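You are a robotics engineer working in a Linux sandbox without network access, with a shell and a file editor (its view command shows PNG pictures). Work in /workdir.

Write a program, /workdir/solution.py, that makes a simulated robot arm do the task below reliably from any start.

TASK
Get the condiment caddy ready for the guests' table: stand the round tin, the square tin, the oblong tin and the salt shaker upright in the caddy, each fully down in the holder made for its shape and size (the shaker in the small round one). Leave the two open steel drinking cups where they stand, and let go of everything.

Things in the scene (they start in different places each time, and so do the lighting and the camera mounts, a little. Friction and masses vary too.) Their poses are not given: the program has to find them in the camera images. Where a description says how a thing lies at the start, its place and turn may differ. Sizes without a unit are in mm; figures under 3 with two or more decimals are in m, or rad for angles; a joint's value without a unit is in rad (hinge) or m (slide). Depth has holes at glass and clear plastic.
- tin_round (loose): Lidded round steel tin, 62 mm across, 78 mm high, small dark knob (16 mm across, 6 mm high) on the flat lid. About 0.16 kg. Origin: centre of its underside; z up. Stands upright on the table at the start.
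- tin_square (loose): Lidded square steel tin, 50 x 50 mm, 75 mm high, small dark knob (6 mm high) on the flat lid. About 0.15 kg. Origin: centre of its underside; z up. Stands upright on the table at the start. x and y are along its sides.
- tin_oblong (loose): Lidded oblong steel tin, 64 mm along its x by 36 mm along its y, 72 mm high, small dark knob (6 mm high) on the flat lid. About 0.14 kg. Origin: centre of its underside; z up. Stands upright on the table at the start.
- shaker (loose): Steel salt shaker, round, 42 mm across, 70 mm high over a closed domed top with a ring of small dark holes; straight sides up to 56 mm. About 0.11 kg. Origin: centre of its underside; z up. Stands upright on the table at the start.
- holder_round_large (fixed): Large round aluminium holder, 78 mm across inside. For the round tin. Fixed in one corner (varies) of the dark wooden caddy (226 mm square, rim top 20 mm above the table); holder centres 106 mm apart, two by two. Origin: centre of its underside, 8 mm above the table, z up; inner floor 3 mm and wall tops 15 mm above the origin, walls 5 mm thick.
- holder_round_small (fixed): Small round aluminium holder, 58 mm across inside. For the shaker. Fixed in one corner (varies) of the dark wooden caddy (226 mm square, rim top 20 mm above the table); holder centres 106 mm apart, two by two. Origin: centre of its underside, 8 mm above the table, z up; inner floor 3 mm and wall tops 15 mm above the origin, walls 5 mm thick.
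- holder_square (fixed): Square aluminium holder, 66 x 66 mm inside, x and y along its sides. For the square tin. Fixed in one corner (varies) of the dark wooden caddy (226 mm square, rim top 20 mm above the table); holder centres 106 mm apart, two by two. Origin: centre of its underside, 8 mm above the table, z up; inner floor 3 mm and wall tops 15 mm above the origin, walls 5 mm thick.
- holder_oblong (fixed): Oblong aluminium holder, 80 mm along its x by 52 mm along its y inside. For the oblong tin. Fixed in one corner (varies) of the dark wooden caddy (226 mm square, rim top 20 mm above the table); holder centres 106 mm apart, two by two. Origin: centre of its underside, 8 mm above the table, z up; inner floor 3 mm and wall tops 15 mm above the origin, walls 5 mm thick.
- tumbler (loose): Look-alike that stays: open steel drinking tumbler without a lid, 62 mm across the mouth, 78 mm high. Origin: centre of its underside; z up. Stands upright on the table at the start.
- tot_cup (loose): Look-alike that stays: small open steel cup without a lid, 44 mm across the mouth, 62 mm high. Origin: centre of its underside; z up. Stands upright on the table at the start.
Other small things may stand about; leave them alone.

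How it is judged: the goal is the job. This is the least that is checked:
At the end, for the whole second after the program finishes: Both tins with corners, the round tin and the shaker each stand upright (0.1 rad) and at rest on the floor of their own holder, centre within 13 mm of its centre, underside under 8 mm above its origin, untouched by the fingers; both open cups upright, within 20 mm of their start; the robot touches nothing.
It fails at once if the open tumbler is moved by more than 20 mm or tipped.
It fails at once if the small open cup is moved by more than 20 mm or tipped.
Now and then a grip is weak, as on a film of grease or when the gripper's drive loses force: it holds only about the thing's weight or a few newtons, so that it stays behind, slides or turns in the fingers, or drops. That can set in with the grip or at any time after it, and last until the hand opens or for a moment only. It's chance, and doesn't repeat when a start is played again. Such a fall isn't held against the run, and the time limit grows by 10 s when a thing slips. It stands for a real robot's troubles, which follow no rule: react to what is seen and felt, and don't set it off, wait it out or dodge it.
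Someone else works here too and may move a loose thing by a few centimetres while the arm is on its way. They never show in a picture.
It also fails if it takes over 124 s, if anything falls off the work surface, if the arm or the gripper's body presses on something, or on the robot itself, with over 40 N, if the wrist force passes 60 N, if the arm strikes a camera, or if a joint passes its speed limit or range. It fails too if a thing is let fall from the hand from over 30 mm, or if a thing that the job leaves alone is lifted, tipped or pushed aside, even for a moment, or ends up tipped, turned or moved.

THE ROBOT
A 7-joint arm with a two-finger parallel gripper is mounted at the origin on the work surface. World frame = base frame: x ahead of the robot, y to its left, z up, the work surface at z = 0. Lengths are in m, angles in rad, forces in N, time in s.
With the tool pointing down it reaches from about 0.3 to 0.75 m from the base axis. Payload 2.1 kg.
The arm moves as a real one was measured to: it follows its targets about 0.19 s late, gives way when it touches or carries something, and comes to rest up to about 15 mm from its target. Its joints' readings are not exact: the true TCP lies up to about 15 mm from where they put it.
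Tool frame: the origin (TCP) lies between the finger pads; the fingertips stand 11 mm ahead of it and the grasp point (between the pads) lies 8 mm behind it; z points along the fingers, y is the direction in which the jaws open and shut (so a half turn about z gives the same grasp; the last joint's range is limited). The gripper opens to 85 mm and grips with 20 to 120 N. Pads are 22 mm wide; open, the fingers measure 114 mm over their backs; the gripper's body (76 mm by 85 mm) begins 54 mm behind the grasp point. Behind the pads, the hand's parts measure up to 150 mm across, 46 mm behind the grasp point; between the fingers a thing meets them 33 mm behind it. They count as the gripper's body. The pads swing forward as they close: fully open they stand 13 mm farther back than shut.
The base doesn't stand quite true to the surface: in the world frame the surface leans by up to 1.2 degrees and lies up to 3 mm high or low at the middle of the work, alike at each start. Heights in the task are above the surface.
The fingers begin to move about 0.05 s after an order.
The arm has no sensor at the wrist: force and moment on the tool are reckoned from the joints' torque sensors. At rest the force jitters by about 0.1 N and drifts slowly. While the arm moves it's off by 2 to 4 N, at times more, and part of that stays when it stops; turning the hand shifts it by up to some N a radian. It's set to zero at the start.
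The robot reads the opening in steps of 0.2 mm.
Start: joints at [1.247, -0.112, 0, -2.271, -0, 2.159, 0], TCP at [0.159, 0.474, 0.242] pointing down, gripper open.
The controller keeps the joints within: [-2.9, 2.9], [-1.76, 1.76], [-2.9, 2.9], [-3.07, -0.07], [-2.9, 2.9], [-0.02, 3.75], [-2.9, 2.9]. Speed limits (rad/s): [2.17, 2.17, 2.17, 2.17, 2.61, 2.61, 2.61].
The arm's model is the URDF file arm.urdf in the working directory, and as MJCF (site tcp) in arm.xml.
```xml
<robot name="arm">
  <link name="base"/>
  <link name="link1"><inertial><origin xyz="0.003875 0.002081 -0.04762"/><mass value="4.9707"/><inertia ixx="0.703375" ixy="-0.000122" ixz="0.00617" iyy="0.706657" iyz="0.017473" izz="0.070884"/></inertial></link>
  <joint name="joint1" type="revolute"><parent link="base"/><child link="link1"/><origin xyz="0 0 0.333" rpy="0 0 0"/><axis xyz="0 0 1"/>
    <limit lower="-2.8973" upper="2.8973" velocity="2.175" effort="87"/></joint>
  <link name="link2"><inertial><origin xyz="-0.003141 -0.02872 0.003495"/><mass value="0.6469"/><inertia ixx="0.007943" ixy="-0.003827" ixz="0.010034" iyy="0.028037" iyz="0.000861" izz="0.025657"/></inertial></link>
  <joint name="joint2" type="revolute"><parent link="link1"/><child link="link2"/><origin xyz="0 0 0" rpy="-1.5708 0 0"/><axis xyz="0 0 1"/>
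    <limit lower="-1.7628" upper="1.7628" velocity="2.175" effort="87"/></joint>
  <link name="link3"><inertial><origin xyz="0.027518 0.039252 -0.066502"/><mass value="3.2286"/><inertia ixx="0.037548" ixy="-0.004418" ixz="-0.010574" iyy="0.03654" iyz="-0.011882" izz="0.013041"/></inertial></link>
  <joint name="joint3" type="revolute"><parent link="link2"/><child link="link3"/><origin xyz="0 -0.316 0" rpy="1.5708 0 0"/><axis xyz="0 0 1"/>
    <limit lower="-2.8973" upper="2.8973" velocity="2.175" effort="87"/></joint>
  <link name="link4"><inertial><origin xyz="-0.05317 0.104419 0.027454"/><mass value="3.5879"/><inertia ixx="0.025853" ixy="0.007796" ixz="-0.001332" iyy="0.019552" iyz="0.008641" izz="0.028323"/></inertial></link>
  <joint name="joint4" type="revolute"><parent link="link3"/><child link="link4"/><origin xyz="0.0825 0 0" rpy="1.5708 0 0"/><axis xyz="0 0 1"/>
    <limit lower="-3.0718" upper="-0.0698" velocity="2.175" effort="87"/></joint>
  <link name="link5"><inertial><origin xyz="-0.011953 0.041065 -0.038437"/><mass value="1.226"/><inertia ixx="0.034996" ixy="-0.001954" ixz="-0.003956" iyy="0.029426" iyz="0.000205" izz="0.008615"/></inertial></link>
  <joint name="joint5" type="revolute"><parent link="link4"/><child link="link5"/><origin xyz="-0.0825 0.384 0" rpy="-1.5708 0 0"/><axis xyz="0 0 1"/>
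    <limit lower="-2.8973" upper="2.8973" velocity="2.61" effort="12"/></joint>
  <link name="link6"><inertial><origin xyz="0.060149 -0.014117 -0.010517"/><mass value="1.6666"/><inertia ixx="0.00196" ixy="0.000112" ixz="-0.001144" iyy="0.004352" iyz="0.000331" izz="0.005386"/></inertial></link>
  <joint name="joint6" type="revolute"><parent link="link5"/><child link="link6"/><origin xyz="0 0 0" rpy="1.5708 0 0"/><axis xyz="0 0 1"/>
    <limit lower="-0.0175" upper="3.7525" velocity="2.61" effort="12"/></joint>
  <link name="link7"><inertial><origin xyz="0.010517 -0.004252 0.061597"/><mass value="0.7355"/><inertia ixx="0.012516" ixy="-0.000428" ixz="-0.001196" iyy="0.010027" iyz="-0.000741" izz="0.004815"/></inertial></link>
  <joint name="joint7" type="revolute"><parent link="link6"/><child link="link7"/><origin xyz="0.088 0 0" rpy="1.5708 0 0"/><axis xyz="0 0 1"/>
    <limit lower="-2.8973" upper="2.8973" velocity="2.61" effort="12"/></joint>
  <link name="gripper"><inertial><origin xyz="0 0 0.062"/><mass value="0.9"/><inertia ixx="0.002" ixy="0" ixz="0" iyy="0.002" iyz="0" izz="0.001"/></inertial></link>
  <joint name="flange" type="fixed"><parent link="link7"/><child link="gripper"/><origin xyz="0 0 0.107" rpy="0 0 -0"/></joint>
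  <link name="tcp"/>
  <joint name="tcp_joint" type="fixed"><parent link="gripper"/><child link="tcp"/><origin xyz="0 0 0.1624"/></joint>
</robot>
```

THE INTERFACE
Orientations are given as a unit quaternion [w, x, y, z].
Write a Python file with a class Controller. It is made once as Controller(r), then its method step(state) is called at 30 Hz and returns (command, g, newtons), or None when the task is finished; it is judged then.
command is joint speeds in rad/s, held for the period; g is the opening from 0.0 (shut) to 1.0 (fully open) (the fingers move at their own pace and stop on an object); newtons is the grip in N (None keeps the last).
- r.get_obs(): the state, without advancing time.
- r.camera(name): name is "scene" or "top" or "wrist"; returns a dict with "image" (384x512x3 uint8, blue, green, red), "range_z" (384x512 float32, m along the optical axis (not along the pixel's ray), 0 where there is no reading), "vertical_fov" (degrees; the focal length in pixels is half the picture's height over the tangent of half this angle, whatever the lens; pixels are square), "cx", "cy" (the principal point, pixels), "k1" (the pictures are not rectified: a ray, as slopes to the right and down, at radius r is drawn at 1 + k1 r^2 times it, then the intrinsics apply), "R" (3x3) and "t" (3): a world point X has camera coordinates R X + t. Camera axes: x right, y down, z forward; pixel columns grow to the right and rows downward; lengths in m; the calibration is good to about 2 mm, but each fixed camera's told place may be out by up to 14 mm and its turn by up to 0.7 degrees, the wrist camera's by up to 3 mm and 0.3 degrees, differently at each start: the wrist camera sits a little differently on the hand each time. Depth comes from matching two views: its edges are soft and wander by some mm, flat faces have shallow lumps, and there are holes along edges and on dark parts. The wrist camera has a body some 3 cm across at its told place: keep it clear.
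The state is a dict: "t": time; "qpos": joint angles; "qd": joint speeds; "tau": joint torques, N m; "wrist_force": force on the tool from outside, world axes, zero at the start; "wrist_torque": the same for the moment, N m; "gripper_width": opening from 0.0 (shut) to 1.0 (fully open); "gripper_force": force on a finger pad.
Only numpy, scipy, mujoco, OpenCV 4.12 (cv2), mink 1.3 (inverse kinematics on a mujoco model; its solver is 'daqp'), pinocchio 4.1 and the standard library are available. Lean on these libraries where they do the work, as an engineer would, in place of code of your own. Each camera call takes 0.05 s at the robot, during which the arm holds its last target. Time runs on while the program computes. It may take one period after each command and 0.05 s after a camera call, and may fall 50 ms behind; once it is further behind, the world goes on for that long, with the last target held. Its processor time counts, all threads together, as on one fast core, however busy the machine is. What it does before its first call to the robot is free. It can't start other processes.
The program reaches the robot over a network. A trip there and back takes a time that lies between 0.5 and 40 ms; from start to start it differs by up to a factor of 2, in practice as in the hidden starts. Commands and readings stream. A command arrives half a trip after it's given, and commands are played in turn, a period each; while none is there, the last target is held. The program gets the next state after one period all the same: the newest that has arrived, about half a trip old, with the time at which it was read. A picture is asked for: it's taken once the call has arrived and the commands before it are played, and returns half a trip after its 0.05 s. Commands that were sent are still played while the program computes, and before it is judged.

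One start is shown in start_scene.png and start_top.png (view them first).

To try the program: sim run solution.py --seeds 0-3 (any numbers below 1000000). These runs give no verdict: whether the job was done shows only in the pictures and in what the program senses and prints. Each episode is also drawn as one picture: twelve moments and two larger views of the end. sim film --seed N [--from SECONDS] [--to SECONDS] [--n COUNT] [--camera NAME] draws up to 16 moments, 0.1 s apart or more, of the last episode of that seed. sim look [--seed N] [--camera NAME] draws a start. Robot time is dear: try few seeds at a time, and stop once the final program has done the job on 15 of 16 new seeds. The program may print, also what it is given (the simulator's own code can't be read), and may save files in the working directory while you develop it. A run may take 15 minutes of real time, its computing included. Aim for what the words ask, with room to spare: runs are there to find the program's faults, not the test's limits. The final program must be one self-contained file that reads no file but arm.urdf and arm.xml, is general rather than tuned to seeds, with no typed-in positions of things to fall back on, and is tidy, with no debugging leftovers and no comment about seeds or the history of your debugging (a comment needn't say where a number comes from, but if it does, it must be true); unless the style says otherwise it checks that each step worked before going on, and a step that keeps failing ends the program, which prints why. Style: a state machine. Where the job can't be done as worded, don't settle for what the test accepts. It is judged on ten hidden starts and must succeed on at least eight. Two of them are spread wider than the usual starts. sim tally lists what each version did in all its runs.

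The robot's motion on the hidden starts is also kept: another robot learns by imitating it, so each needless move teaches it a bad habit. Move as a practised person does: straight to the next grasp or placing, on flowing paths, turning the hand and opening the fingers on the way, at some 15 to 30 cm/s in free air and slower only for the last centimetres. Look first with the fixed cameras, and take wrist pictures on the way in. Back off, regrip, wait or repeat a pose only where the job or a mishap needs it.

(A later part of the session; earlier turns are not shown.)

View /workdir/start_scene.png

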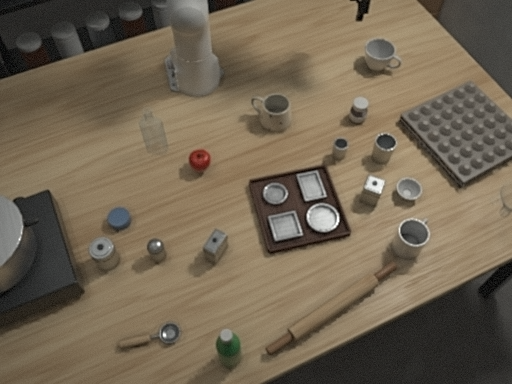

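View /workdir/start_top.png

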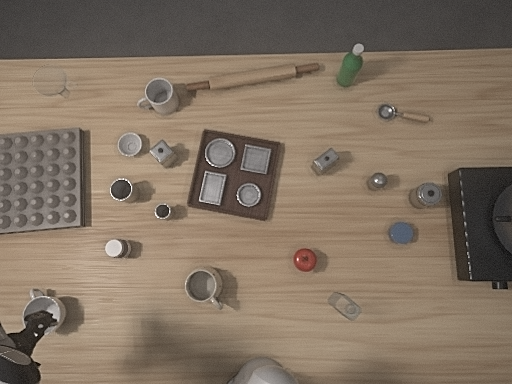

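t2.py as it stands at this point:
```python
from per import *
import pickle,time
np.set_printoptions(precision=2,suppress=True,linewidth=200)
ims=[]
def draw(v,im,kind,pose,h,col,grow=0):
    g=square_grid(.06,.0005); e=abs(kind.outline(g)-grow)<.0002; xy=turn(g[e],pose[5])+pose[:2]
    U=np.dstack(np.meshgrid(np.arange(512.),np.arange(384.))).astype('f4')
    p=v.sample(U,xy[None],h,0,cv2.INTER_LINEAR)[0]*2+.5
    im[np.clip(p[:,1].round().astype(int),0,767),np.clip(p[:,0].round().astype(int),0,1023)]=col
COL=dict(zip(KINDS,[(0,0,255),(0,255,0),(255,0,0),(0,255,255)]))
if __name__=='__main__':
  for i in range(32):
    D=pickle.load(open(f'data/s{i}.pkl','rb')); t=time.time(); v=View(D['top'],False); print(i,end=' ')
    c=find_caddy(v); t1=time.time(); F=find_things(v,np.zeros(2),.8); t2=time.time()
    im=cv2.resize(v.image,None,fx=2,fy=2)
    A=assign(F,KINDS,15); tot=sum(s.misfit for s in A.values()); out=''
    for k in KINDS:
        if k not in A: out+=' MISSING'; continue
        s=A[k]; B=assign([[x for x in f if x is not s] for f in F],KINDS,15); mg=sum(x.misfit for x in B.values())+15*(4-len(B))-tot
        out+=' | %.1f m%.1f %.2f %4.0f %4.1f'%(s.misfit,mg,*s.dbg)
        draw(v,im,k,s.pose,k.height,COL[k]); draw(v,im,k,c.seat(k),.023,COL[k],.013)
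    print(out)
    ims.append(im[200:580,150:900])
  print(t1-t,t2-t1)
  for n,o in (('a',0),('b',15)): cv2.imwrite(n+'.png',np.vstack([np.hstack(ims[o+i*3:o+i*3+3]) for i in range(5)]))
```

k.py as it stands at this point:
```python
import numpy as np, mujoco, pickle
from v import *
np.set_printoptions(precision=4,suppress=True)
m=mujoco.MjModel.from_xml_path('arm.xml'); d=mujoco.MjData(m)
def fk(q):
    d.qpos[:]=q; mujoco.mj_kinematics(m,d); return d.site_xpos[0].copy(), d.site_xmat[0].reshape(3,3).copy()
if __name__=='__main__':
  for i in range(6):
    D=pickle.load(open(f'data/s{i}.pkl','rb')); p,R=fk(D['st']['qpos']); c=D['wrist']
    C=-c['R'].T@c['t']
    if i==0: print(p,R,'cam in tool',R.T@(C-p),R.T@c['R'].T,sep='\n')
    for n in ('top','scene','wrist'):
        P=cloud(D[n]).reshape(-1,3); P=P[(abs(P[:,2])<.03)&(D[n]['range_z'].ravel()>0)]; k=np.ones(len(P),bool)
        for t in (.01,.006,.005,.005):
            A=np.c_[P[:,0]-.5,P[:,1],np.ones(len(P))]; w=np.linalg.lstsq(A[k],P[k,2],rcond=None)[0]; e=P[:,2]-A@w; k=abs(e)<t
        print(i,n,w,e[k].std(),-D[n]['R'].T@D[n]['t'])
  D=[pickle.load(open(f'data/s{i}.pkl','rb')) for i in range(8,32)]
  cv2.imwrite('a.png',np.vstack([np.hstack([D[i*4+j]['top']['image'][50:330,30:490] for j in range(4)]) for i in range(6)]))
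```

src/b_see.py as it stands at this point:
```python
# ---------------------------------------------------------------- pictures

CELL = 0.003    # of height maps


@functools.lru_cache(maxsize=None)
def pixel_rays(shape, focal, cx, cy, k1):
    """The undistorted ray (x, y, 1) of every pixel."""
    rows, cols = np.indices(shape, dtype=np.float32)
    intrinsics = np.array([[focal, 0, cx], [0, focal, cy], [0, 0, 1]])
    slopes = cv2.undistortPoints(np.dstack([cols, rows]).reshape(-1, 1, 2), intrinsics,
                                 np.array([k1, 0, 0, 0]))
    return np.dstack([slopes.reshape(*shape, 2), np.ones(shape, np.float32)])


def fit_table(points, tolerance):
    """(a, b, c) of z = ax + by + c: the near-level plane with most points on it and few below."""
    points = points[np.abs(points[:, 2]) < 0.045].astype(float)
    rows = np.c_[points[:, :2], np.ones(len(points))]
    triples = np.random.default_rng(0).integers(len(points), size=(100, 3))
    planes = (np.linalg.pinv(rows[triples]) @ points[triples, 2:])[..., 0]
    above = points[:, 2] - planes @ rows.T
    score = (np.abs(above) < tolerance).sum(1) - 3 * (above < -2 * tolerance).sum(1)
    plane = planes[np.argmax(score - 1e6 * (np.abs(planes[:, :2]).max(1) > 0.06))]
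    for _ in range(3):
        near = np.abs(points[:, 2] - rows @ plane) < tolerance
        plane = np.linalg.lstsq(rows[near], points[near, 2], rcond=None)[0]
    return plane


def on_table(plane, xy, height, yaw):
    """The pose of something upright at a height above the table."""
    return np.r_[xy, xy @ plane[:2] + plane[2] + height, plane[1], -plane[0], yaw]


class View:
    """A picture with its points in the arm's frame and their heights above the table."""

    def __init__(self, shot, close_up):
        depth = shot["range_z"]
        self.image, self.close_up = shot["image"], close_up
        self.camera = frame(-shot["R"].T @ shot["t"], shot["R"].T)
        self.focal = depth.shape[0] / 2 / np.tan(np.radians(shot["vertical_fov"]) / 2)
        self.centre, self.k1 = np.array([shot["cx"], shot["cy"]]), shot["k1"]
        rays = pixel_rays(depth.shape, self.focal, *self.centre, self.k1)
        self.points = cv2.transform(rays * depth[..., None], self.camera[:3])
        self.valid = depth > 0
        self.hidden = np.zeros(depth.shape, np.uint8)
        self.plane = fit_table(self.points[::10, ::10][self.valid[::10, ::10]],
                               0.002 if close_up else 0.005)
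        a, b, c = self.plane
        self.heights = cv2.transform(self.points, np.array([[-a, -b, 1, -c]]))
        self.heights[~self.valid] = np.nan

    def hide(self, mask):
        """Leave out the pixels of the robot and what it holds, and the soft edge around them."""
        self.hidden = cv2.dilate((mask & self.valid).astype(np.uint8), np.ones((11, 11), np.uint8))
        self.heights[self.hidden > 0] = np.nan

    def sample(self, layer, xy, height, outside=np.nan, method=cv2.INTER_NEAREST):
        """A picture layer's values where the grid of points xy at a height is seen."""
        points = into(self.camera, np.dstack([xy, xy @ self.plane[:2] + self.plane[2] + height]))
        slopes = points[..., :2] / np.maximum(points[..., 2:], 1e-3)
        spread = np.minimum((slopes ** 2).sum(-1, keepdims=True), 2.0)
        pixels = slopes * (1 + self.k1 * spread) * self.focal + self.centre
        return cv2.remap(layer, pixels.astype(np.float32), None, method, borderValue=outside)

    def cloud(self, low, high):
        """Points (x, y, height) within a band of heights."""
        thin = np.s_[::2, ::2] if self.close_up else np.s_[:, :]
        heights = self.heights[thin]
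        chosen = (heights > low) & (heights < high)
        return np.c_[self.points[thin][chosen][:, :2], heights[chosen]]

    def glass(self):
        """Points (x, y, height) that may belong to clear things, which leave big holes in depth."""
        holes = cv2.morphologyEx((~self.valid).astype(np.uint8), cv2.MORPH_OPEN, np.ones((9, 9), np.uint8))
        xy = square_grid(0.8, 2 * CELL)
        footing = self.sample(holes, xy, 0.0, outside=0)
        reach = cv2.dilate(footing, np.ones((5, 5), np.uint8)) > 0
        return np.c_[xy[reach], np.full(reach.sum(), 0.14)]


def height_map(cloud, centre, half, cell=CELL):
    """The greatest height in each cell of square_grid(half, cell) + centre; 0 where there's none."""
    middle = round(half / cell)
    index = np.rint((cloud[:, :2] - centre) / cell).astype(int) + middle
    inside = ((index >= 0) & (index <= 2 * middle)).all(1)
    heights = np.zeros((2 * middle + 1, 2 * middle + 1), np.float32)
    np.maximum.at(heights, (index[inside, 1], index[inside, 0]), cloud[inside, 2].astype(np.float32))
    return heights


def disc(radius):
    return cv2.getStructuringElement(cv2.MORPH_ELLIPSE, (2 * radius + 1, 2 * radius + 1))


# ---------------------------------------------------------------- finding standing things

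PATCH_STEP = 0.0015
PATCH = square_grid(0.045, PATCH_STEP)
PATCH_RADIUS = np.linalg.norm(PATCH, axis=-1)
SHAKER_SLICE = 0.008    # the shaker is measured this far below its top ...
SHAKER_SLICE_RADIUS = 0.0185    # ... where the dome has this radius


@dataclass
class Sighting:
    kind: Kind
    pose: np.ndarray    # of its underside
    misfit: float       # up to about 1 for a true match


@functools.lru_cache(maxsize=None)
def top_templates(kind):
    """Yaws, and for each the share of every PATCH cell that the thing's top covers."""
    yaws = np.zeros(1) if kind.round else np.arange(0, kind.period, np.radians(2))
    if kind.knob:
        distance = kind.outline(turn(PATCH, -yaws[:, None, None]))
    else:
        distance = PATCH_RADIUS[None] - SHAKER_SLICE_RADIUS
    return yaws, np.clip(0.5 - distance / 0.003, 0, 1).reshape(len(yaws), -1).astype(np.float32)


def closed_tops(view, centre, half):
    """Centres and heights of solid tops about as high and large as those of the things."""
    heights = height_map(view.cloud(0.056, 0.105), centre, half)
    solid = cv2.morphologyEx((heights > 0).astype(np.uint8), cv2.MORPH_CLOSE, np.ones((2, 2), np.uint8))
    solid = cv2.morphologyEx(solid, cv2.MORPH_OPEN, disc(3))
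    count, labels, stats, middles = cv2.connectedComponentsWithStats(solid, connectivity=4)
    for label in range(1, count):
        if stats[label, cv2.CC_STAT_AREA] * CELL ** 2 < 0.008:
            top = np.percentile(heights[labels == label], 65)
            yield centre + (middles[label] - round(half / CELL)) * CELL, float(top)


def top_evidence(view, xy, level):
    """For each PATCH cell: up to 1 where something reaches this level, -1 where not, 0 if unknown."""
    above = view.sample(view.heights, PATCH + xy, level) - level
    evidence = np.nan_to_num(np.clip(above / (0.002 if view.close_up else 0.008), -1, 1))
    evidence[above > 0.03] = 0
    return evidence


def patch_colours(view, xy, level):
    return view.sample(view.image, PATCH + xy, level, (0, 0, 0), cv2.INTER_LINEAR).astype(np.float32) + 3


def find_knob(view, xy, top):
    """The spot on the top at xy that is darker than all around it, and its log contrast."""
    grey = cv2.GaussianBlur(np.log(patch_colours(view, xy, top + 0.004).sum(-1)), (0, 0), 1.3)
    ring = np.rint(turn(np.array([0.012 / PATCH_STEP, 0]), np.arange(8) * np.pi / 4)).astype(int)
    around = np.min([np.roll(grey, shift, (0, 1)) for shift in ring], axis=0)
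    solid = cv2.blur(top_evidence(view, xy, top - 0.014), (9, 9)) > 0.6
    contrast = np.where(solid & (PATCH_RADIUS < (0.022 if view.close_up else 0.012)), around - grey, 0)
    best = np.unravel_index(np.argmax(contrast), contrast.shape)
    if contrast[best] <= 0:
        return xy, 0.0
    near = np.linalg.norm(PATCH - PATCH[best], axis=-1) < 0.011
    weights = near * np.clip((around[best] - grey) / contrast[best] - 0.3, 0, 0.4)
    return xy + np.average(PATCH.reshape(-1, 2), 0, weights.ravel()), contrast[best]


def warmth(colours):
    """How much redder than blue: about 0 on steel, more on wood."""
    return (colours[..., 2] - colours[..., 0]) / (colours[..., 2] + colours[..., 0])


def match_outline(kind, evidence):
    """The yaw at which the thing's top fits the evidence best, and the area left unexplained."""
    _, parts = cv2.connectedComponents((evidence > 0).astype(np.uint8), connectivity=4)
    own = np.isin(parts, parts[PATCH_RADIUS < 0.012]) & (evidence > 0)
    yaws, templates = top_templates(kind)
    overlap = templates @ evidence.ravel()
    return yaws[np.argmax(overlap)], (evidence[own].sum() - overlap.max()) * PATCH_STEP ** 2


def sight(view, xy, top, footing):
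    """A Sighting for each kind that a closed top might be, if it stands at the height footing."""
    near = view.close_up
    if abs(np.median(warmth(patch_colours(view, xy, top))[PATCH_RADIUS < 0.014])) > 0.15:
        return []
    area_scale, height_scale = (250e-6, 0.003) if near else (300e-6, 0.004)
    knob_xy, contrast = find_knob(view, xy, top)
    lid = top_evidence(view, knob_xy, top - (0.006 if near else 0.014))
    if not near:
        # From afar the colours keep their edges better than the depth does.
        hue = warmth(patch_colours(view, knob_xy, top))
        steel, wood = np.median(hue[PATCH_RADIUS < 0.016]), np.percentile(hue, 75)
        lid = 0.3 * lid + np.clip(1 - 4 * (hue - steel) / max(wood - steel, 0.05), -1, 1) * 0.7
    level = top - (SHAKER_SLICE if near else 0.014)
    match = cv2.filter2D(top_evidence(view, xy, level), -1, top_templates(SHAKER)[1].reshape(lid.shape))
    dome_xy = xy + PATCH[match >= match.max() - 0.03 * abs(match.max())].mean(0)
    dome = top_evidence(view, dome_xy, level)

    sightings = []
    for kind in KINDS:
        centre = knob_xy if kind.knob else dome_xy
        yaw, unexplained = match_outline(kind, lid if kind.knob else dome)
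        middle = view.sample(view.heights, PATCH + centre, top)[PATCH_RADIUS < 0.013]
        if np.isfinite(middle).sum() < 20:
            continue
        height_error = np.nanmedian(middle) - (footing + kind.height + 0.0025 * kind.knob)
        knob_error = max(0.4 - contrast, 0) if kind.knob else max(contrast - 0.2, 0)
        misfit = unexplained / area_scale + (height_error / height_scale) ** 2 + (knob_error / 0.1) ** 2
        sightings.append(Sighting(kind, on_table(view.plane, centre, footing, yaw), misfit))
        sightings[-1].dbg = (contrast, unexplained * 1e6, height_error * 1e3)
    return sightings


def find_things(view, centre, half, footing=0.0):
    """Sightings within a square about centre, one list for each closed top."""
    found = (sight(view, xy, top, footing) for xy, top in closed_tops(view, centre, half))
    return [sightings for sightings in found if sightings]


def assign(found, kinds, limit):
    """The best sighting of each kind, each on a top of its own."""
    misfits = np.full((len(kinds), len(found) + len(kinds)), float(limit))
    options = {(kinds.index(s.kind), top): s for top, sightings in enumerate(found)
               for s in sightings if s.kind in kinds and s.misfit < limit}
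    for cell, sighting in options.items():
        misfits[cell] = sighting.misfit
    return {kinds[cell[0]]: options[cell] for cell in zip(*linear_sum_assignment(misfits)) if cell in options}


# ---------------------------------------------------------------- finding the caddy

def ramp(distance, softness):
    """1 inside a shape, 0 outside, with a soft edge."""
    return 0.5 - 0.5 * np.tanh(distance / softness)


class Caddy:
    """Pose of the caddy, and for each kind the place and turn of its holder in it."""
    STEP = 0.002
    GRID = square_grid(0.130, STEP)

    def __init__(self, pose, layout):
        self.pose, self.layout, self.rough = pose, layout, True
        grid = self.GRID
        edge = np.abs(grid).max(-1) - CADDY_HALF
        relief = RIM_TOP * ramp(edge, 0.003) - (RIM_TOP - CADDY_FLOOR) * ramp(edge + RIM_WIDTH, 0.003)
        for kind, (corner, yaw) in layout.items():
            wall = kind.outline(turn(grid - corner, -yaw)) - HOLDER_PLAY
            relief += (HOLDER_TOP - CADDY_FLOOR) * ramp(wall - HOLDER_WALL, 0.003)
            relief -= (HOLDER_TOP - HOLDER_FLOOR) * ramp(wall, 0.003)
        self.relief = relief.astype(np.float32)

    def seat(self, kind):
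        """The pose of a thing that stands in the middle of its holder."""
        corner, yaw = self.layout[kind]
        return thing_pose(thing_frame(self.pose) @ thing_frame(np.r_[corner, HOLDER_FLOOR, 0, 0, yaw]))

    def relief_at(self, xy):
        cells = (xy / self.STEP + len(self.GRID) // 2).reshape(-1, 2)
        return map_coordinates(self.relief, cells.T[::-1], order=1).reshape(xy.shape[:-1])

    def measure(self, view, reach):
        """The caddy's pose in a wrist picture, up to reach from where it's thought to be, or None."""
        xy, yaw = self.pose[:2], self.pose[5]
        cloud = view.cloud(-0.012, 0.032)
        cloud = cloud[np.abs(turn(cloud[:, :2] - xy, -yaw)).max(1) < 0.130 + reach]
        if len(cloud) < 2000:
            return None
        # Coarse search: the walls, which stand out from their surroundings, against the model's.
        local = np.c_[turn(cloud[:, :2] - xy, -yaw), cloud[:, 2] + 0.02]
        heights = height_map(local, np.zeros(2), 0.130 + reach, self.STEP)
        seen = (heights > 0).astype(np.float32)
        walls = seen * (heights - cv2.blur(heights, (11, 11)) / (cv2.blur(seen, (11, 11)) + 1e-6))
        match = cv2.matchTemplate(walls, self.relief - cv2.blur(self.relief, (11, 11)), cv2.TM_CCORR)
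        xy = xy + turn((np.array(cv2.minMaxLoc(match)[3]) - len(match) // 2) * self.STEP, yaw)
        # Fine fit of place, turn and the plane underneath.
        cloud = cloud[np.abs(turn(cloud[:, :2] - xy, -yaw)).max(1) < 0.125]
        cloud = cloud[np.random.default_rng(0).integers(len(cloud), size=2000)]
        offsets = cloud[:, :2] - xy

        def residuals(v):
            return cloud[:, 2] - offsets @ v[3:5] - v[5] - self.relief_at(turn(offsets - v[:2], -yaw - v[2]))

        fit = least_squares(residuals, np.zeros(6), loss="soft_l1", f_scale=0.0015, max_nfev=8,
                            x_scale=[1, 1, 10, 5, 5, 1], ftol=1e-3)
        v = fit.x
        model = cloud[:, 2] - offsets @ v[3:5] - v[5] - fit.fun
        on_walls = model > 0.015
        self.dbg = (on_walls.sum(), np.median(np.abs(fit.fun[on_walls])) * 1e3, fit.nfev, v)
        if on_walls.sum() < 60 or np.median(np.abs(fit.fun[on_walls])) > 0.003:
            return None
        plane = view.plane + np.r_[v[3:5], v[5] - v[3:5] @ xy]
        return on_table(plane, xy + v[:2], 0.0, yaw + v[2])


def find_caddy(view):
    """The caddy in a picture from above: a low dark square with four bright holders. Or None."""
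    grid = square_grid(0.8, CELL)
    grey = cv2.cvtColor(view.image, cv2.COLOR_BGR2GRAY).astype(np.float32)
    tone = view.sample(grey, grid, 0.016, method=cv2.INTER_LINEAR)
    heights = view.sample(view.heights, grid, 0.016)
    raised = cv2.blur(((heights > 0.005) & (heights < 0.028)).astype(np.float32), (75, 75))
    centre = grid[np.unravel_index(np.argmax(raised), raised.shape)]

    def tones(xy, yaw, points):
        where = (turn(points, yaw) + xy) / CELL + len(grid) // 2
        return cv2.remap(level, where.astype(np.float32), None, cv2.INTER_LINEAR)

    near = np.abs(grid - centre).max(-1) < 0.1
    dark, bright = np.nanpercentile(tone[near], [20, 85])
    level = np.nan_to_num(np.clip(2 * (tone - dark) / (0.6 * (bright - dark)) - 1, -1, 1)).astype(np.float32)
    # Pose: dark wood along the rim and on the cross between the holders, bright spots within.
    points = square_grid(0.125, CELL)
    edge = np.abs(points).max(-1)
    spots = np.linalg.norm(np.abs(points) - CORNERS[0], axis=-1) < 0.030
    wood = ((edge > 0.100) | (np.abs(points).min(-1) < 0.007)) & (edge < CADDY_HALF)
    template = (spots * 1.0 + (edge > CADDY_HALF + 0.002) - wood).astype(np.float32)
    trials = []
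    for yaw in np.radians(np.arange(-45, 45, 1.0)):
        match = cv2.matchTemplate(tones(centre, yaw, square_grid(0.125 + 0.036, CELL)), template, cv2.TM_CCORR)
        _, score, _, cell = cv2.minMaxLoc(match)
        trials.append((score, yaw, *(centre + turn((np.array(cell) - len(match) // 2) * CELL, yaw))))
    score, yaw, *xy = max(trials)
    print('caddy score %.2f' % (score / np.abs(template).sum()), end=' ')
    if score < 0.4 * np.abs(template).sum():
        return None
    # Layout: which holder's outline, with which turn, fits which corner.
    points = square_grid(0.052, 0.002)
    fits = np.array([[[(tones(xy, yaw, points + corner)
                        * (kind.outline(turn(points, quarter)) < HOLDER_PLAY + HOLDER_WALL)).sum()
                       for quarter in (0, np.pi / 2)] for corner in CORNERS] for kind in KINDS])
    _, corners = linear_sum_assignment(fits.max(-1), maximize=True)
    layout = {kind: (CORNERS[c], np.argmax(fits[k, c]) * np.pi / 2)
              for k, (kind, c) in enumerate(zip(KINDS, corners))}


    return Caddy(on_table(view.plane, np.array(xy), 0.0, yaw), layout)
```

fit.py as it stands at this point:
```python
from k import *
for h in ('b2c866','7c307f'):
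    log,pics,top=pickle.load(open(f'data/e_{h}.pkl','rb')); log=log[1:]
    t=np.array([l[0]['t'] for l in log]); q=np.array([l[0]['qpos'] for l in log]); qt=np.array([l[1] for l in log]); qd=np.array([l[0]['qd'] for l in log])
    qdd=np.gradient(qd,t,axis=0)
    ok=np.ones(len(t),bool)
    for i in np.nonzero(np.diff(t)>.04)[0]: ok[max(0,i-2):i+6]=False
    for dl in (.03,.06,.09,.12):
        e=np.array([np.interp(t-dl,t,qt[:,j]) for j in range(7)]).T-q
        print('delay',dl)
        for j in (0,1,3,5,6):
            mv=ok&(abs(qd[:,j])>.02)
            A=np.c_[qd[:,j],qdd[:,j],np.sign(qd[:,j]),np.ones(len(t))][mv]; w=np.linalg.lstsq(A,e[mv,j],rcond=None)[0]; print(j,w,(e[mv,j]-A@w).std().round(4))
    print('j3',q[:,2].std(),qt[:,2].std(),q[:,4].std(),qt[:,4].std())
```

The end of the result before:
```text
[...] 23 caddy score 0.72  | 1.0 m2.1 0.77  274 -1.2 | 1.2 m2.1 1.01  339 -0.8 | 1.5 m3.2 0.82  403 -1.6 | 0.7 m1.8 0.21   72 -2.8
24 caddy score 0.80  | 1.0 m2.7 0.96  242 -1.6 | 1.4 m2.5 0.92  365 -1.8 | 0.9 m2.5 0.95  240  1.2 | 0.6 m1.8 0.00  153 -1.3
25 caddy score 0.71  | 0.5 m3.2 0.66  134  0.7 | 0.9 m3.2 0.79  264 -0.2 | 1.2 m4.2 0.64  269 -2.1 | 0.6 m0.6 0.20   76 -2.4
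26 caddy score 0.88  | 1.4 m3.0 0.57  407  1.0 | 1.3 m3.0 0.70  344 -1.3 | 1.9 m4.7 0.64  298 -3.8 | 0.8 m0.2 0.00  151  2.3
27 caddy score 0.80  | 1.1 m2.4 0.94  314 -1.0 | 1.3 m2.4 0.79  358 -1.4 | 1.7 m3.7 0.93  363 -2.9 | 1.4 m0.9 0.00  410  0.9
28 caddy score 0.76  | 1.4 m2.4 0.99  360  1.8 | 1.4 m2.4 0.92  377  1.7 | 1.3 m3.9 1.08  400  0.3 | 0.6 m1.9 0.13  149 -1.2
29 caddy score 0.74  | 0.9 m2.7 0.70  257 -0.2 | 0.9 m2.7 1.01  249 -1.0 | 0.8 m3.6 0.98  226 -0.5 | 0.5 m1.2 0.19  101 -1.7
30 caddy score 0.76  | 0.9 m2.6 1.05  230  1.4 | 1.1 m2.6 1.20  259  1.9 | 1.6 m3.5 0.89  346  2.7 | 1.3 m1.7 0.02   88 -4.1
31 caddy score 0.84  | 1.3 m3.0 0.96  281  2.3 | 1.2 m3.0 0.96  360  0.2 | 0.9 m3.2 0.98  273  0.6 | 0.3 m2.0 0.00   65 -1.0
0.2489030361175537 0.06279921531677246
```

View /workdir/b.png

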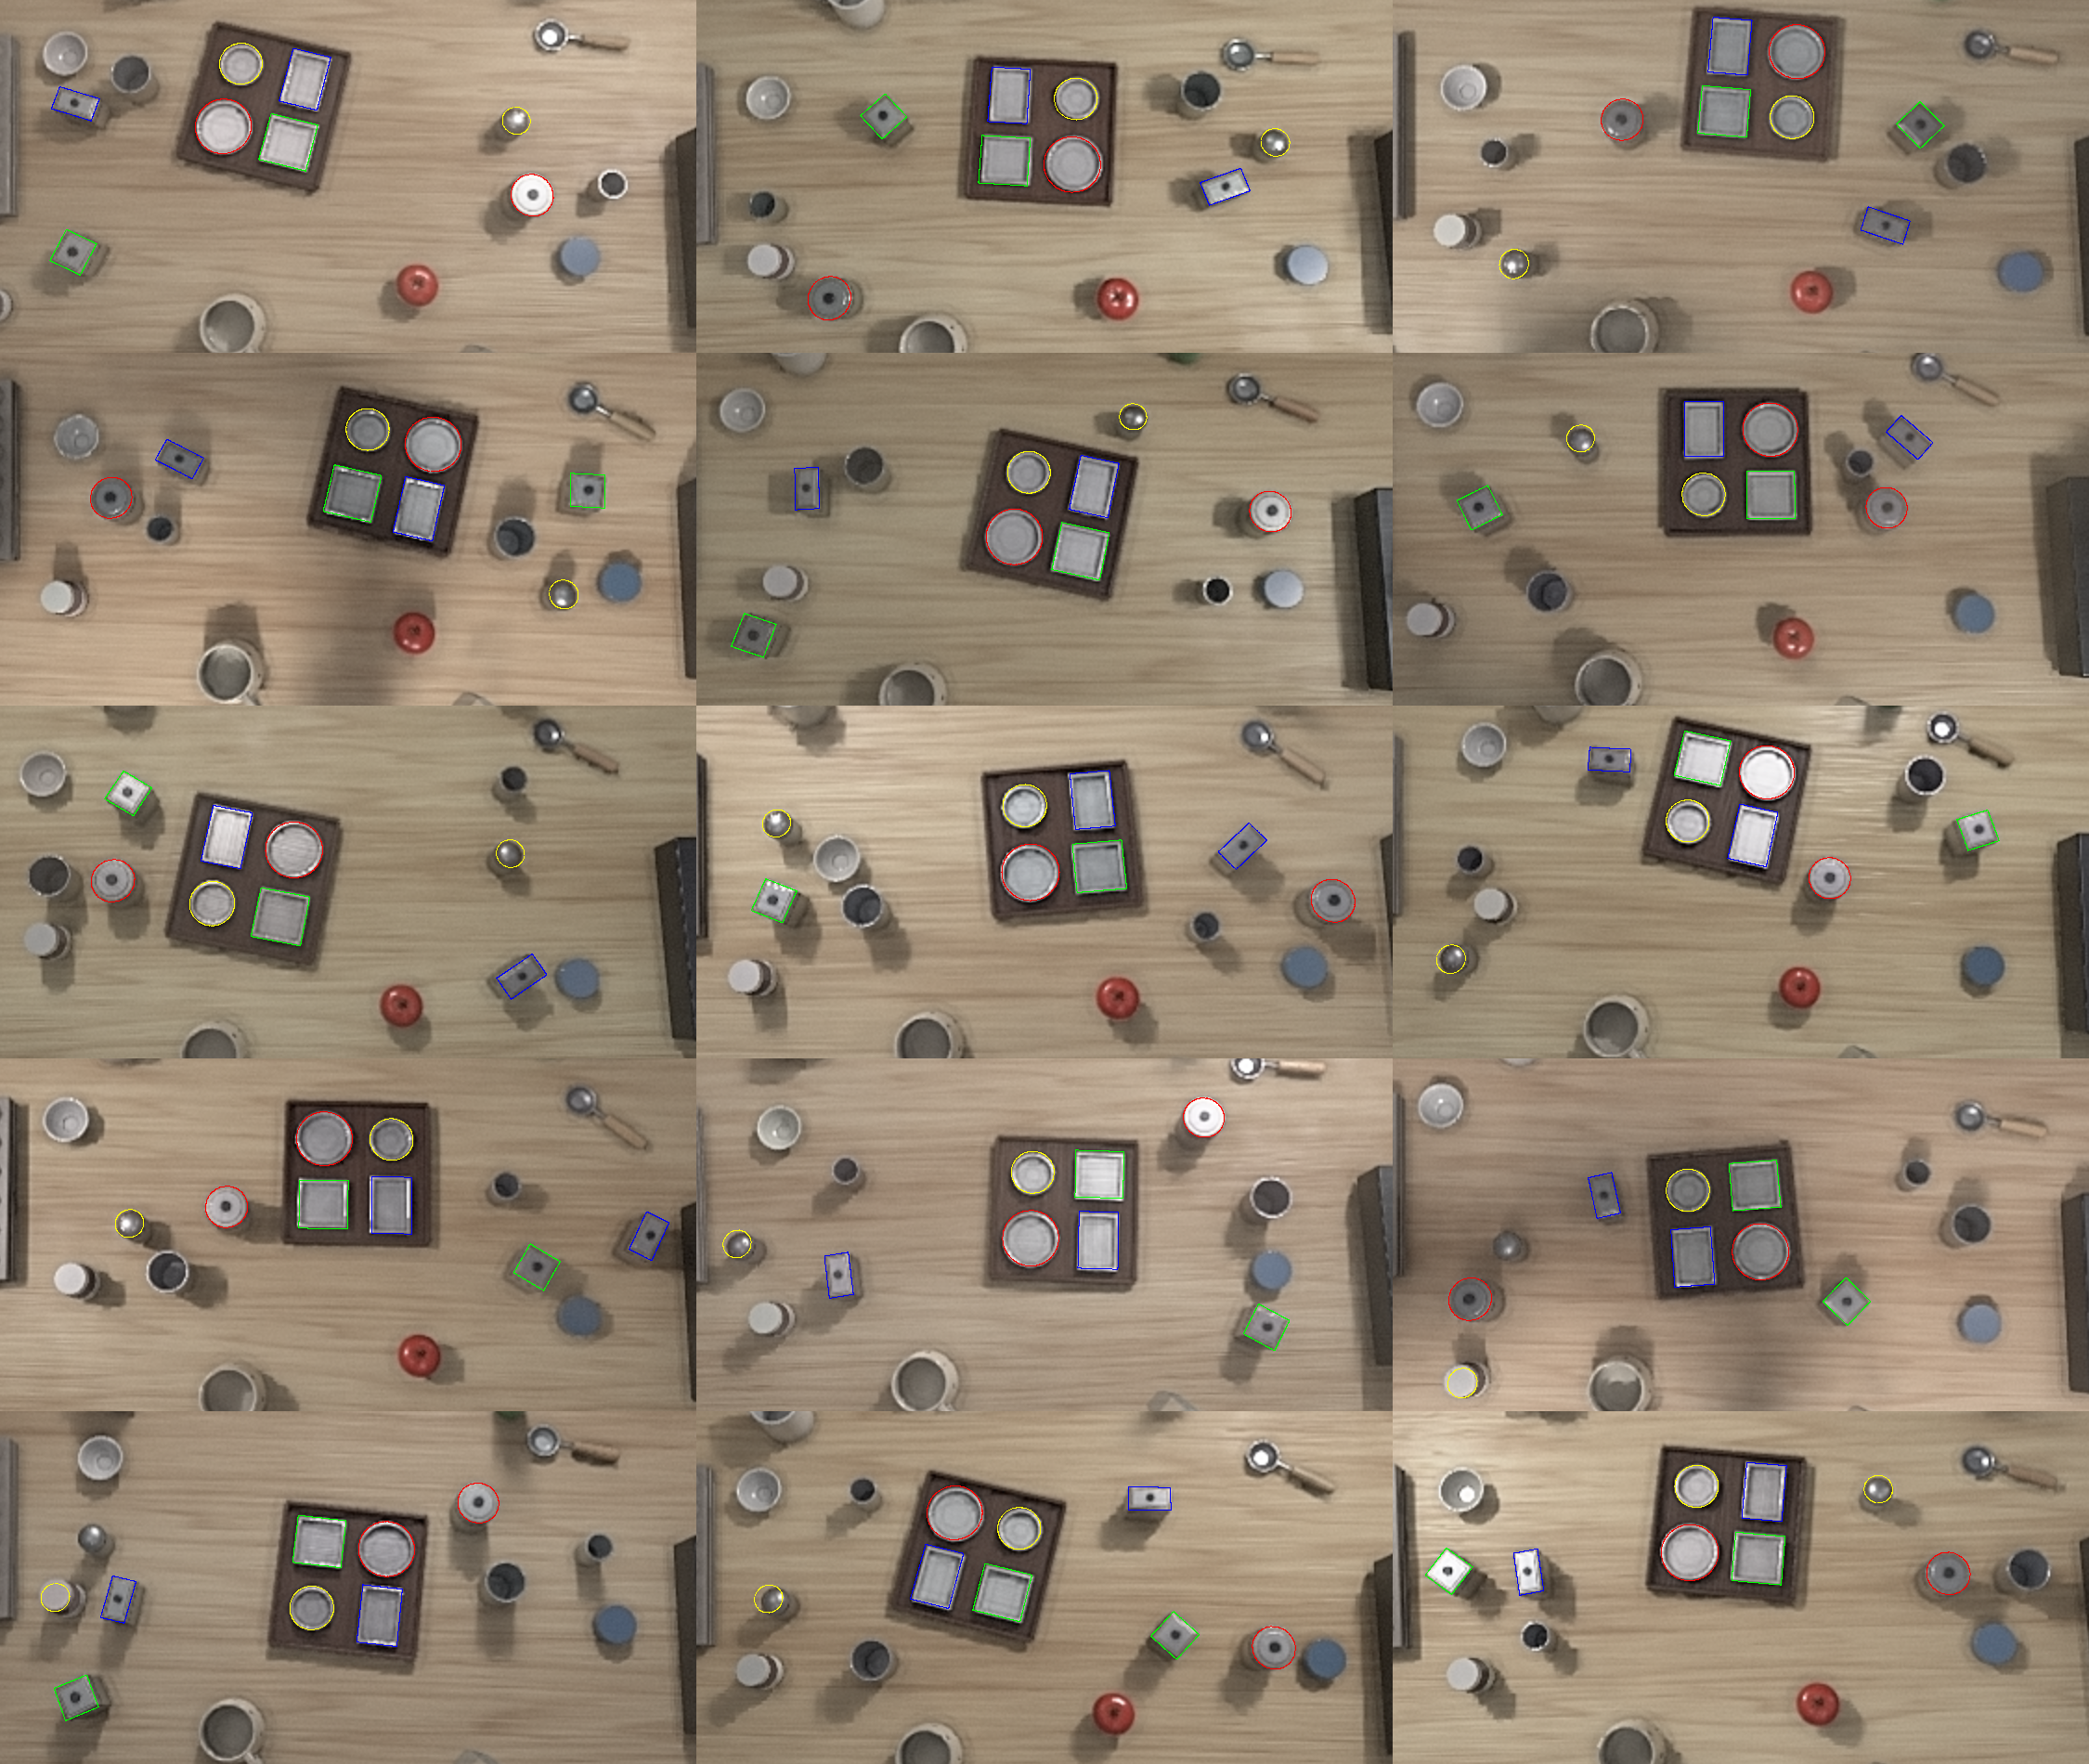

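```bash
cd /workdir; python - <<'E'
s=open('src/b_see.py').read()
s=s.replace('''    dome = top_evidence(view, dome_xy, level)
''','''    dome = top_evidence(view, dome_xy, level)
    shading = np.log(patch_colours(view, dome_xy, top).sum(-1)[PATCH_RADIUS < 0.013]).std()
''')
s=s.replace('''        height_error = np.nanmedian(middle) - (footing + kind.height + 0.0025 * kind.knob)
        knob_error = max(0.4 - contrast, 0) if kind.knob else max(contrast - 0.2, 0)
        misfit = unexplained / area_scale + (height_error / height_scale) ** 2 + (knob_error / 0.1) ** 2
''','''        height_error = np.nanmedian(middle) - footing - kind.height
        if kind.knob:
            height_error -= 0.0025
            look_error = max(0.4 - contrast, 0) / 0.1
        else:   # a dome has no knob and, unlike a jar's flat lid, is shaded unevenly
            height_error += 0.0 if near else 0.0025
            look_error = max(contrast - 0.2, 0) / 0.1 + max(0.10 - shading, 0) / 0.04
        misfit = unexplained / area_scale + (height_error / height_scale) ** 2 + look_error ** 2
''').replace("dbg = (contrast,","dbg = (contrast if kind.knob else shading,")
open('src/b_see.py','w').write(s)
E
cat src/a_head.py src/b_see.py > per.py; python t2.py | cut -d'|' -f5
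cat > t3.py <<'E'
from t2 import *
import k as K
mount=None
for h in ('7c307f','b2c866'):
    log,pics,top=pickle.load(open(f'data/e_{h}.pkl','rb')); v=View(top,False); cad=find_caddy(v); print(cad.pose*1e3)
    A=assign(find_things(v,np.zeros(2),.8),KINDS,15); print({k.name:s.pose[[0,1,5]]*1e3 for k,s in A.items()})
    i,c,s0,s1,rest=pics[1]; mount=np.linalg.inv(frame(*K.fk(s1['qpos'])))@View(c,True).camera
    for i,c,s0,s1,rest in pics:
        t=time.time(); v=View(c,True); hand=v.camera@np.linalg.inv(mount); L=cv2.transform(v.points,np.linalg.inv(hand)[:3]); v.hide(L[...,2]<.016); t1=time.time()
        hp=hand_pose(hand,0)
        if abs(hp[1])<.1:
            p=cad.measure(v,.05); print(hp[[0,1,2,5]],None if p is None else p*1e3,cad.dbg[:3],'%.0f %.0f ms'%((t1-t)*1e3,(time.time()-t1)*1e3))
        else:
            F=find_things(v,hp[:2],.12); t2=time.time(); out=''
            for f in F:
                f=sorted(f,key=lambda s:s.misfit); s=f[0]; out+=' | %s %s %.1f/%.1f %s'%(s.kind.name[:3],(s.pose[[0,1,2,5]]*1e3).round(1),s.misfit,f[1].misfit,np.array(s.dbg))
            print(hp[[2,5]],'%.0f %.0f'%((t1-t)*1e3,(t2-t1)*1e3),out)
E
python t3.py
```

```text
 1.0 m10.7 0.27  227 -2.1
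 0.4 m4.9 0.26  104  0.6
 0.3 m6.6 0.37   83 -0.5
 0.6 m8.2 0.24   56 -2.5
 0.3 m12.1 0.29   87 -0.7
 0.8 m1.5 0.36  241 -0.1
 0.3 m10.0 0.21   81 -0.4
 0.2 m5.7 0.29   49 -0.2
 0.6 m3.1 0.30  127 -1.7
 0.5 m9.1 0.22  136 -0.7
 1.0 m6.7 0.33  171 -2.6
 0.8 m6.3 0.26  223 -1.0
 0.7 m9.0 0.24   80 -2.7
 0.3 m9.3 0.33   72 -1.3
 0.6 m9.3 0.29   70 -2.5
 0.2 m12.3 0.25   63 -0.4
 0.3 m8.1 0.31   80 -0.9
 0.5 m9.2 0.30  145 -0.3
 1.0 m9.4 0.28  158  2.7
 0.5 m7.1 0.35  149  0.8
 0.5 m7.7 0.26  106  1.4
 0.4 m8.7 0.32   85  1.5
 0.4 m1.9 0.28  103 -0.5
 0.2 m5.6 0.30   72 -0.3
 0.6 m8.4 0.28  153  1.2
 0.3 m3.3 0.29   76  0.1
 0.4 m3.9 0.26  122 -0.7
 1.0 m0.4 0.32   81 -3.1
 0.6 m8.9 0.25  149  1.3
 0.4 m8.1 0.27  101  0.8
 0.4 m9.5 0.23   88 -1.6
 0.4 m2.7 0.26   65  1.5
0.27347373962402344 0.0667262077331543
caddy score 0.88 [513.5211  19.4266  -3.4816  20.2675   8.4072 226.8928]
{'round tin': array([577.0693, 320.5762,   0.    ]), 'square tin': array([ 542.2616, -405.1171, 1221.7305]), 'oblong tin': array([ 379.2817, -259.1861, 1466.0766]), 'shaker': array([529.5135, 251.1316,   0.    ])}
[0.2207 1.0092] 7 12  | sha [374.1 389.2  14.1   0. ] 9.2/450.7 [  0.0196 623.6072   4.8533]
[0.1986 0.8471] 8 19  | obl [ 466.   321.2   13.7 1919.9] 41.0/51.5 [   0.     1905.4274  -12.521 ] | sha [372.2 385.8  12.    0. ] 10.4/635.8 [  0.0086 613.5459   4.9899]
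[0.1811 0.8471] 7 20  | sha [463.7 306.   13.2   0. ] 6.4/33.4 [   0.1957 1134.8322   -4.1291] | sha [371.4 385.7  11.9   0. ] 9.6/626.2 [  0.0154 606.2425   4.8951]
[0.1284 0.8472] 8 11  | sha [371.3 387.2  11.7   0. ] 5.6/14.4 [  0.0728 659.3433   4.7781]
[0.1415 0.8472] 7 11  | sha [371.  386.9  11.8   0. ] 6.5/14.3 [  0.0515 627.2101   4.7386]
[0.1956 0.8473] 6 10  | sha [372.8 385.8  12.1   0. ] 10.5/628.7 [  0.0082 639.668    4.8724]
[0.2042 1.3113] 6 28  | sha [553.7 233.3  12.9   0. ] 0.3/19.4 [ 0.2138 72.3319 -0.3554] | rou [597.9 303.4  14.3   0. ] 1.0/3.1 [  0.4457 244.9531   0.2934] | sha [371.1 381.8   9.    0. ] 10.4/19.3 [  0.0067 590.5757   4.7885]
[0.1977 1.69  ] 7 20  | sha [553.1 229.3  10.8   0. ] 0.3/38.8 [ 0.2121 72.9456 -0.3913] | rou [600.2 299.5  12.    0. ] 1.0/3.2 [  0.444  244.5029   0.314 ]
[0.181  1.6901] 8 21  | sha [553.2 229.2  10.6   0. ] 0.3/42.0 [ 0.2198 74.8685 -0.5337] | rou [599.8 299.4  11.8   0. ] 1.1/3.5 [  0.4455 256.7192   0.7488]
[0.1275 1.6903] 7 28  | sha [552.3 231.4  10.3   0. ] 0.3/28.5 [ 0.2162 69.2998 -0.3386] | rou [598.1 299.7  11.6   0. ] 1.3/3.4 [  0.467  331.588    0.2711] | obl [ 457.4  300.8    8.3 1535.9] 39.3/49.2 [   0.     1979.6451  -11.7602]
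[0.1417 1.6903] 7 17  | sha [552.9 230.2  10.6   0. ] 0.3/26.5 [ 0.2233 65.7993 -0.5073] | rou [598.1 299.5  11.8   0. ] 1.2/3.2 [  0.4191 305.6248   0.1625]
[0.196  1.6901] 8 27  | sha [553.5 228.9  10.8   0. ] 0.3/123.8 [ 0.2237 77.6418 -0.466 ] | rou [600.3 299.5  12.    0. ] 0.8/3.3 [  0.4413 201.375    0.4868] | sha [417.5 332.    7.6   0. ] 190.3/305.1 [   0.3313 1272.5558  -40.8316]
[ 0.1951 -0.156 ] 7 20  | sha [550.1 226.8  10.6   0. ] 0.4/17.8 [ 0.218  79.4572 -0.5424] | rou [594.8 297.4  11.5   0. ] 1.0/3.4 [  0.3904 235.5678   0.5935]
[ 0.1954 -0.7452] 7 17  | sha [548.2 227.1  10.6   0. ] 0.3/18.2 [ 0.2088 68.7099 -0.4374] | rou [592.7 298.4  11.4   0. ] 1.5/4.2 [  0.3201 214.3139   0.5541]
[ 0.1785 -0.7454] 7 19  | sha [547.3 228.2  10.4   0. ] 0.3/23.7 [ 0.2165 65.7828 -0.5545] | rou [591.8 299.   11.2   0. ] 1.9/3.9 [  0.304  236.1533   0.2858]
[ 0.128  -0.7453] 6 18  | sha [546.8 229.   10.3   0. ] 0.3/14.0 [ 0.222  67.4846 -0.5865] | rou [589.6 300.6  11.2   0. ] 1.9/3.9 [  0.2993 229.8756   0.3111]
[ 0.1424 -0.7453] 6 18  | sha [546.8 228.8  10.5   0. ] 0.3/14.6 [ 0.221  63.7021 -0.5669] | rou [590.4 300.1  11.3   0. ] 1.7/3.7 [  0.3141 235.4609   0.4675]
[ 0.1953 -0.7454] 7 19  | sha [547.9 227.5  10.6   0. ] 0.3/17.6 [ 0.2097 62.9358 -0.4744] | rou [592.6 298.5  11.4   0. ] 1.6/4.0 [  0.324  241.2469   0.7035]
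[ 0.1976 -0.66  ] 6 1 
[ 0.1984 -0.6167] 7 11  | obl [ 389.4 -288.6    5.1 1431.2] 0.8/5.2 [  0.425  185.9392  -0.7675]
[ 0.1824 -0.6167] 7 10  | obl [ 389.3 -287.4    4.9 1396.3] 0.7/5.3 [  0.4453 158.3486  -0.7928]
[ 0.1285 -0.6168] 7 10  | obl [ 389.9 -285.3    4.6 1431.2] 0.9/5.1 [  0.4602 205.5798  -0.7695]
[ 0.1414 -0.6165] 7 10  | obl [ 389.8 -285.9    4.8 1396.3] 0.8/5.3 [  0.4633 180.897   -0.9411]
[ 0.1954 -0.6163] 7 10  | obl [ 389.5 -288.5    5.  1431.2] 0.7/5.3 [  0.4107 168.1787  -0.7543]
[0.2106 0.0383] 7 10  | obl [ 389.9 -293.4    3.9 1396.3] 1.4/5.4 [  0.3573 281.1849  -0.6973]
[0.1976 0.5444] 7 9  | squ [ 552.8 -435.6    5.4 1291.5] 0.8/3.9 [  0.4283 205.7136  -0.4583]
[0.1808 0.5445] 7 10  | squ [ 552.9 -435.1    5.1 1291.5] 0.8/4.0 [  0.4348 199.0154  -0.4694]
[0.1273 0.5448] 7 11  | squ [ 553.6 -433.4    4.9 1256.6] 0.9/4.2 [  0.3653 174.6409  -0.8221]
[0.1416 0.5448] 8 12  | squ [ 553.5 -434.2    5.2 1256.6] 0.8/4.1 [  0.389  192.8421  -0.5475]
[0.1959 0.5445] 7 11  | squ [ 552.7 -435.8    5.3 1256.6] 0.8/4.0 [  0.4268 193.4437  -0.4065]
[ 0.5426 -0.0977  0.1957  0.1707] None (np.int64(460), np.float64(3.836918194422995), 4) 9 37 ms
[ 0.5327 -0.0012  0.1959  0.0132] None (np.int64(466), np.float64(3.905277368058827), 6) 10 32 ms
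[ 0.5299 -0.0011  0.1723  0.013 ] None (np.int64(479), np.float64(3.865031402421181), 6) 9 35 ms
[ 0.5275 -0.0009  0.097   0.0127] None (np.int64(513), np.float64(4.253295193936385), 5) 8 34 ms
[ 0.5339 -0.0009  0.1579  0.9483] None (np.int64(536), np.float64(4.135422228481462), 5) 9 33 ms
[ 0.5319 -0.001   0.1929  1.4819] None (np.int64(484), np.float64(3.9030929257661153), 6) 9 32 ms
[ 0.5291 -0.001   0.1733  1.482 ] None (np.int64(510), np.float64(3.566258588404487), 4) 9 28 ms
[ 0.5273 -0.0006  0.0966  1.4818] None (np.int64(536), np.float64(4.2324185776616385), 5) 8 36 ms
[ 0.5322 -0.0011  0.1719 -0.8525] None (np.int64(505), np.float64(4.158318742100885), 8) 9 31 ms
[ 0.5315 -0.0011  0.1919 -1.4865] None (np.int64(508), np.float64(3.2312907127613495), 4) 9 32 ms
[ 0.5287 -0.0011  0.173  -1.487 ] None (np.int64(473), np.float64(3.782590379456611), 8) 8 26 ms
[ 0.5268 -0.0008  0.0964 -1.4872] None (np.int64(533), np.float64(4.212942192954587), 8) 7 29 ms
[ 0.5337 -0.0012  0.144  -2.0801] None (np.int64(506), np.float64(3.792972500141451), 4) 7 27 ms
[ 0.5311 -0.0013  0.1935 -2.5866] None (np.int64(506), np.float64(4.045059675005947), 4) 7 26 ms
[ 0.5283 -0.0013  0.1714 -2.5871] None (np.int64(518), np.float64(3.9501512653527544), 4) 9 28 ms
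[ 0.5268 -0.001   0.0966 -2.5873] None (np.int64(561), np.float64(4.147707677799491), 4) 8 27 ms
caddy score 0.85 [ 510.6237  -51.0656    9.4049   12.3277   -0.6571 -209.4395]
{'round tin': array([570.3821, 346.3227,   0.    ]), 'square tin': array([ 624.9384, -316.1046, 1012.291 ]), 'oblong tin': array([ 532.4592, -423.3546, 1256.6371]), 'shaker': array([410.6157, 300.537 ,   0.    ])}
[0.2129 0.7125] 7 31  | sha [414.6 299.5   8.1   0. ] 0.3/18.0 [ 0.2805 75.8099 -0.0995] | sha [562.9 356.   11.7   0. ] 14.6/20.9 [  0.3127 722.0165  10.2658] | sha [410.1 399.5   8.7   0. ] 10.3/19.3 [  0.0109 581.688    5.1659]
[0.1977 0.5568] 7 10  | rou [585.6 333.   10.    0. ] 1.2/3.6 [  0.6494 286.8577   0.8471]
[0.1809 0.5565] 8 10  | rou [584.9 333.1   9.8   0. ] 1.3/3.6 [  0.6624 308.6181   0.7015]
[0.1274 0.5567] 7 11  | rou [583.7 334.5  10.    0. ] 1.3/3.9 [  0.6482 325.4087   0.6228]
[0.1416 0.5566] 8 11  | rou [584.6 334.3  10.1   0. ] 1.2/3.7 [  0.6441 280.9223   0.6095]
[0.196  0.5565] 5 8  | rou [585.9 333.   10.    0. ] 1.3/3.6 [  0.6715 296.49     0.8544]
[0.1939 1.2989] 10 25  | sha [412.2 297.4   7.3   0. ] 0.3/13.1 [ 0.3015 72.3794 -0.2172] | rou [581.6 333.7  10.8   0. ] 1.7/2.7 [  0.4084 428.532    0.1129] | sha [405.2 393.4   7.5   0. ] 4.1/17.7 [  0.4666 305.6037   5.1171]
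[0.1967 1.8086] 8 19  | sha [410.2 300.2   8.2   0. ] 0.3/18.4 [ 0.3174 79.4332 -0.2039] | sha [405.3 401.9   8.5   0. ] 10.8/19.0 [  0.0082 645.4041   5.1324]
[0.1808 1.8087] 8 22  | sha [409.7 300.2   8.1   0. ] 0.2/19.4 [ 0.3149 61.6227 -0.1382] | sha [404.6 403.5   8.4   0. ] 11.0/18.4 [  0.0079 697.9349   5.101 ]
[0.1283 1.8088] 8 12  | sha [408.1 302.2   8.1   0. ] 0.3/15.6 [ 0.3246 63.5797 -0.2505]
[0.1415 1.809 ] 7 21  | sha [409.  301.6   8.2   0. ] 0.3/15.6 [ 0.3198 66.49   -0.2113] | sha [403.4 398.1   8.7   0. ] 8.0/17.6 [  0.0195 274.1784   5.0827]
[0.1959 1.809 ] 7 19  | sha [410.4 301.    8.2   0. ] 0.3/16.3 [ 0.3097 75.4134 -0.2791] | sha [404.9 402.4   8.6   0. ] 11.0/18.6 [  0.0077 687.7267   5.0867]
[ 0.2009 -1.0642] 6 21  | obl [ 402.5 -276.6    4.5  139.6] 35.2/44.6 [   0.     1571.1768  -10.7752] | obl [ 435.5 -276.6    4.8  628.3] 30.6/38.1 [   0.     1773.1344   -8.2059]
[ 0.1971 -1.733 ] 8 1 
[ 0.1815 -1.7333] 7 1 
[ 0.1279 -1.7333] 6 1 
[ 0.1411 -1.7333] 7 1 
[ 0.1952 -1.7333] 8 1 
[ 0.2065 -0.9906] 8 11  | squ [ 618.4 -327.8    4.  1047.2] 1.0/3.8 [  0.6018 241.8499   0.0505]
[ 0.1978 -0.48  ] 8 20  | obl [ 528.2 -438.4    5.2 1326.5] 0.9/5.3 [  0.7041 227.4634  -0.5375] | squ [ 617.6 -330.1    3.6 1012.3] 0.9/4.0 [  0.6422 234.4966  -0.2058]
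[ 0.1806 -0.4799] 8 21  | obl [ 528.3 -437.3    5.  1291.5] 0.9/5.0 [  0.6784 214.6501  -0.5952] | squ [ 617.4 -329.4    3.5 1012.3] 0.9/3.9 [  0.6146 222.1706  -0.0696]
[ 0.1272 -0.4801] 7 19  | sha [ 533.5 -422.8    4.8    0. ] 1.8/20.6 [  1.7482 109.088    3.4977] | squ [ 618.1 -328.     3.6 1047.2] 0.7/3.9 [  0.4977 177.3515  -0.5367]
[ 0.1416 -0.4799] 6 20  | sha [ 533. -424.    5.    0.] 2.0/19.9 [  1.1042 162.1541   3.5322] | squ [ 617.8 -328.6    3.7 1047.2] 0.8/4.0 [  0.6196 201.3846  -0.4311]
[ 0.1959 -0.4797] 5 20  | obl [ 528.1 -438.5    5.2 1291.5] 1.0/5.2 [  0.7162 237.0583  -0.4256] | squ [ 617.5 -330.2    3.6 1047.2] 0.9/4.0 [  0.6557 224.1421  -0.395 ]
[ 0.5729 -0.087   0.1953 -0.1436] None (np.int64(421), np.float64(3.80593833628709), 6) 7 26 ms
[ 0.5326 -0.0007  0.196   0.0062] None (np.int64(490), np.float64(3.9053463949588196), 4) 8 24 ms
[ 0.5299 -0.0006  0.1724  0.0062] None (np.int64(492), np.float64(3.949043875333373), 3) 7 25 ms
[ 0.5272 -0.0004  0.0965  0.0057] None (np.int64(517), np.float64(4.329459094699775), 6) 7 28 ms
[ 0.5339 -0.0007  0.1579  0.9484] None (np.int64(492), np.float64(4.0358605311300995), 4) 9 25 ms
[ 0.5319 -0.0008  0.193   1.4821] None (np.int64(442), np.float64(3.67263384405774), 4) 7 21 ms
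[ 0.5291 -0.0008  0.1733  1.4821] None (np.int64(448), np.float64(3.6290772225663903), 6) 6 29 ms
[ 0.5273 -0.0004  0.0966  1.482 ] None (np.int64(458), np.float64(4.254031617460049), 6) 7 31 ms
[ 0.5322 -0.0011  0.1719 -0.8525] None (np.int64(472), np.float64(3.878037871473032), 6) 6 32 ms
[ 0.5315 -0.0011  0.1919 -1.4865] None (np.int64(485), np.float64(3.890906228697113), 4) 8 25 ms
[ 0.5287 -0.0011  0.173  -1.487 ] None (np.int64(465), np.float64(3.7130802346317244), 4) 7 25 ms
[ 0.5268 -0.0008  0.0964 -1.4872] None (np.int64(516), np.float64(4.413824553822818), 4) 8 26 ms
[ 0.5337 -0.0012  0.144  -2.0801] None (np.int64(488), np.float64(3.8193605397918353), 6) 7 28 ms
[ 0.5311 -0.0013  0.1935 -2.5865] None (np.int64(481), np.float64(3.643590562208976), 5) 5 24 ms
[ 0.5284 -0.0013  0.1731 -2.5871] None (np.int64(469), np.float64(3.9697261075559207), 5) 8 27 ms
[ 0.5267 -0.001   0.0963 -2.5873] None (np.int64(493), np.float64(4.3368041606470245), 5) 7 30 ms
```

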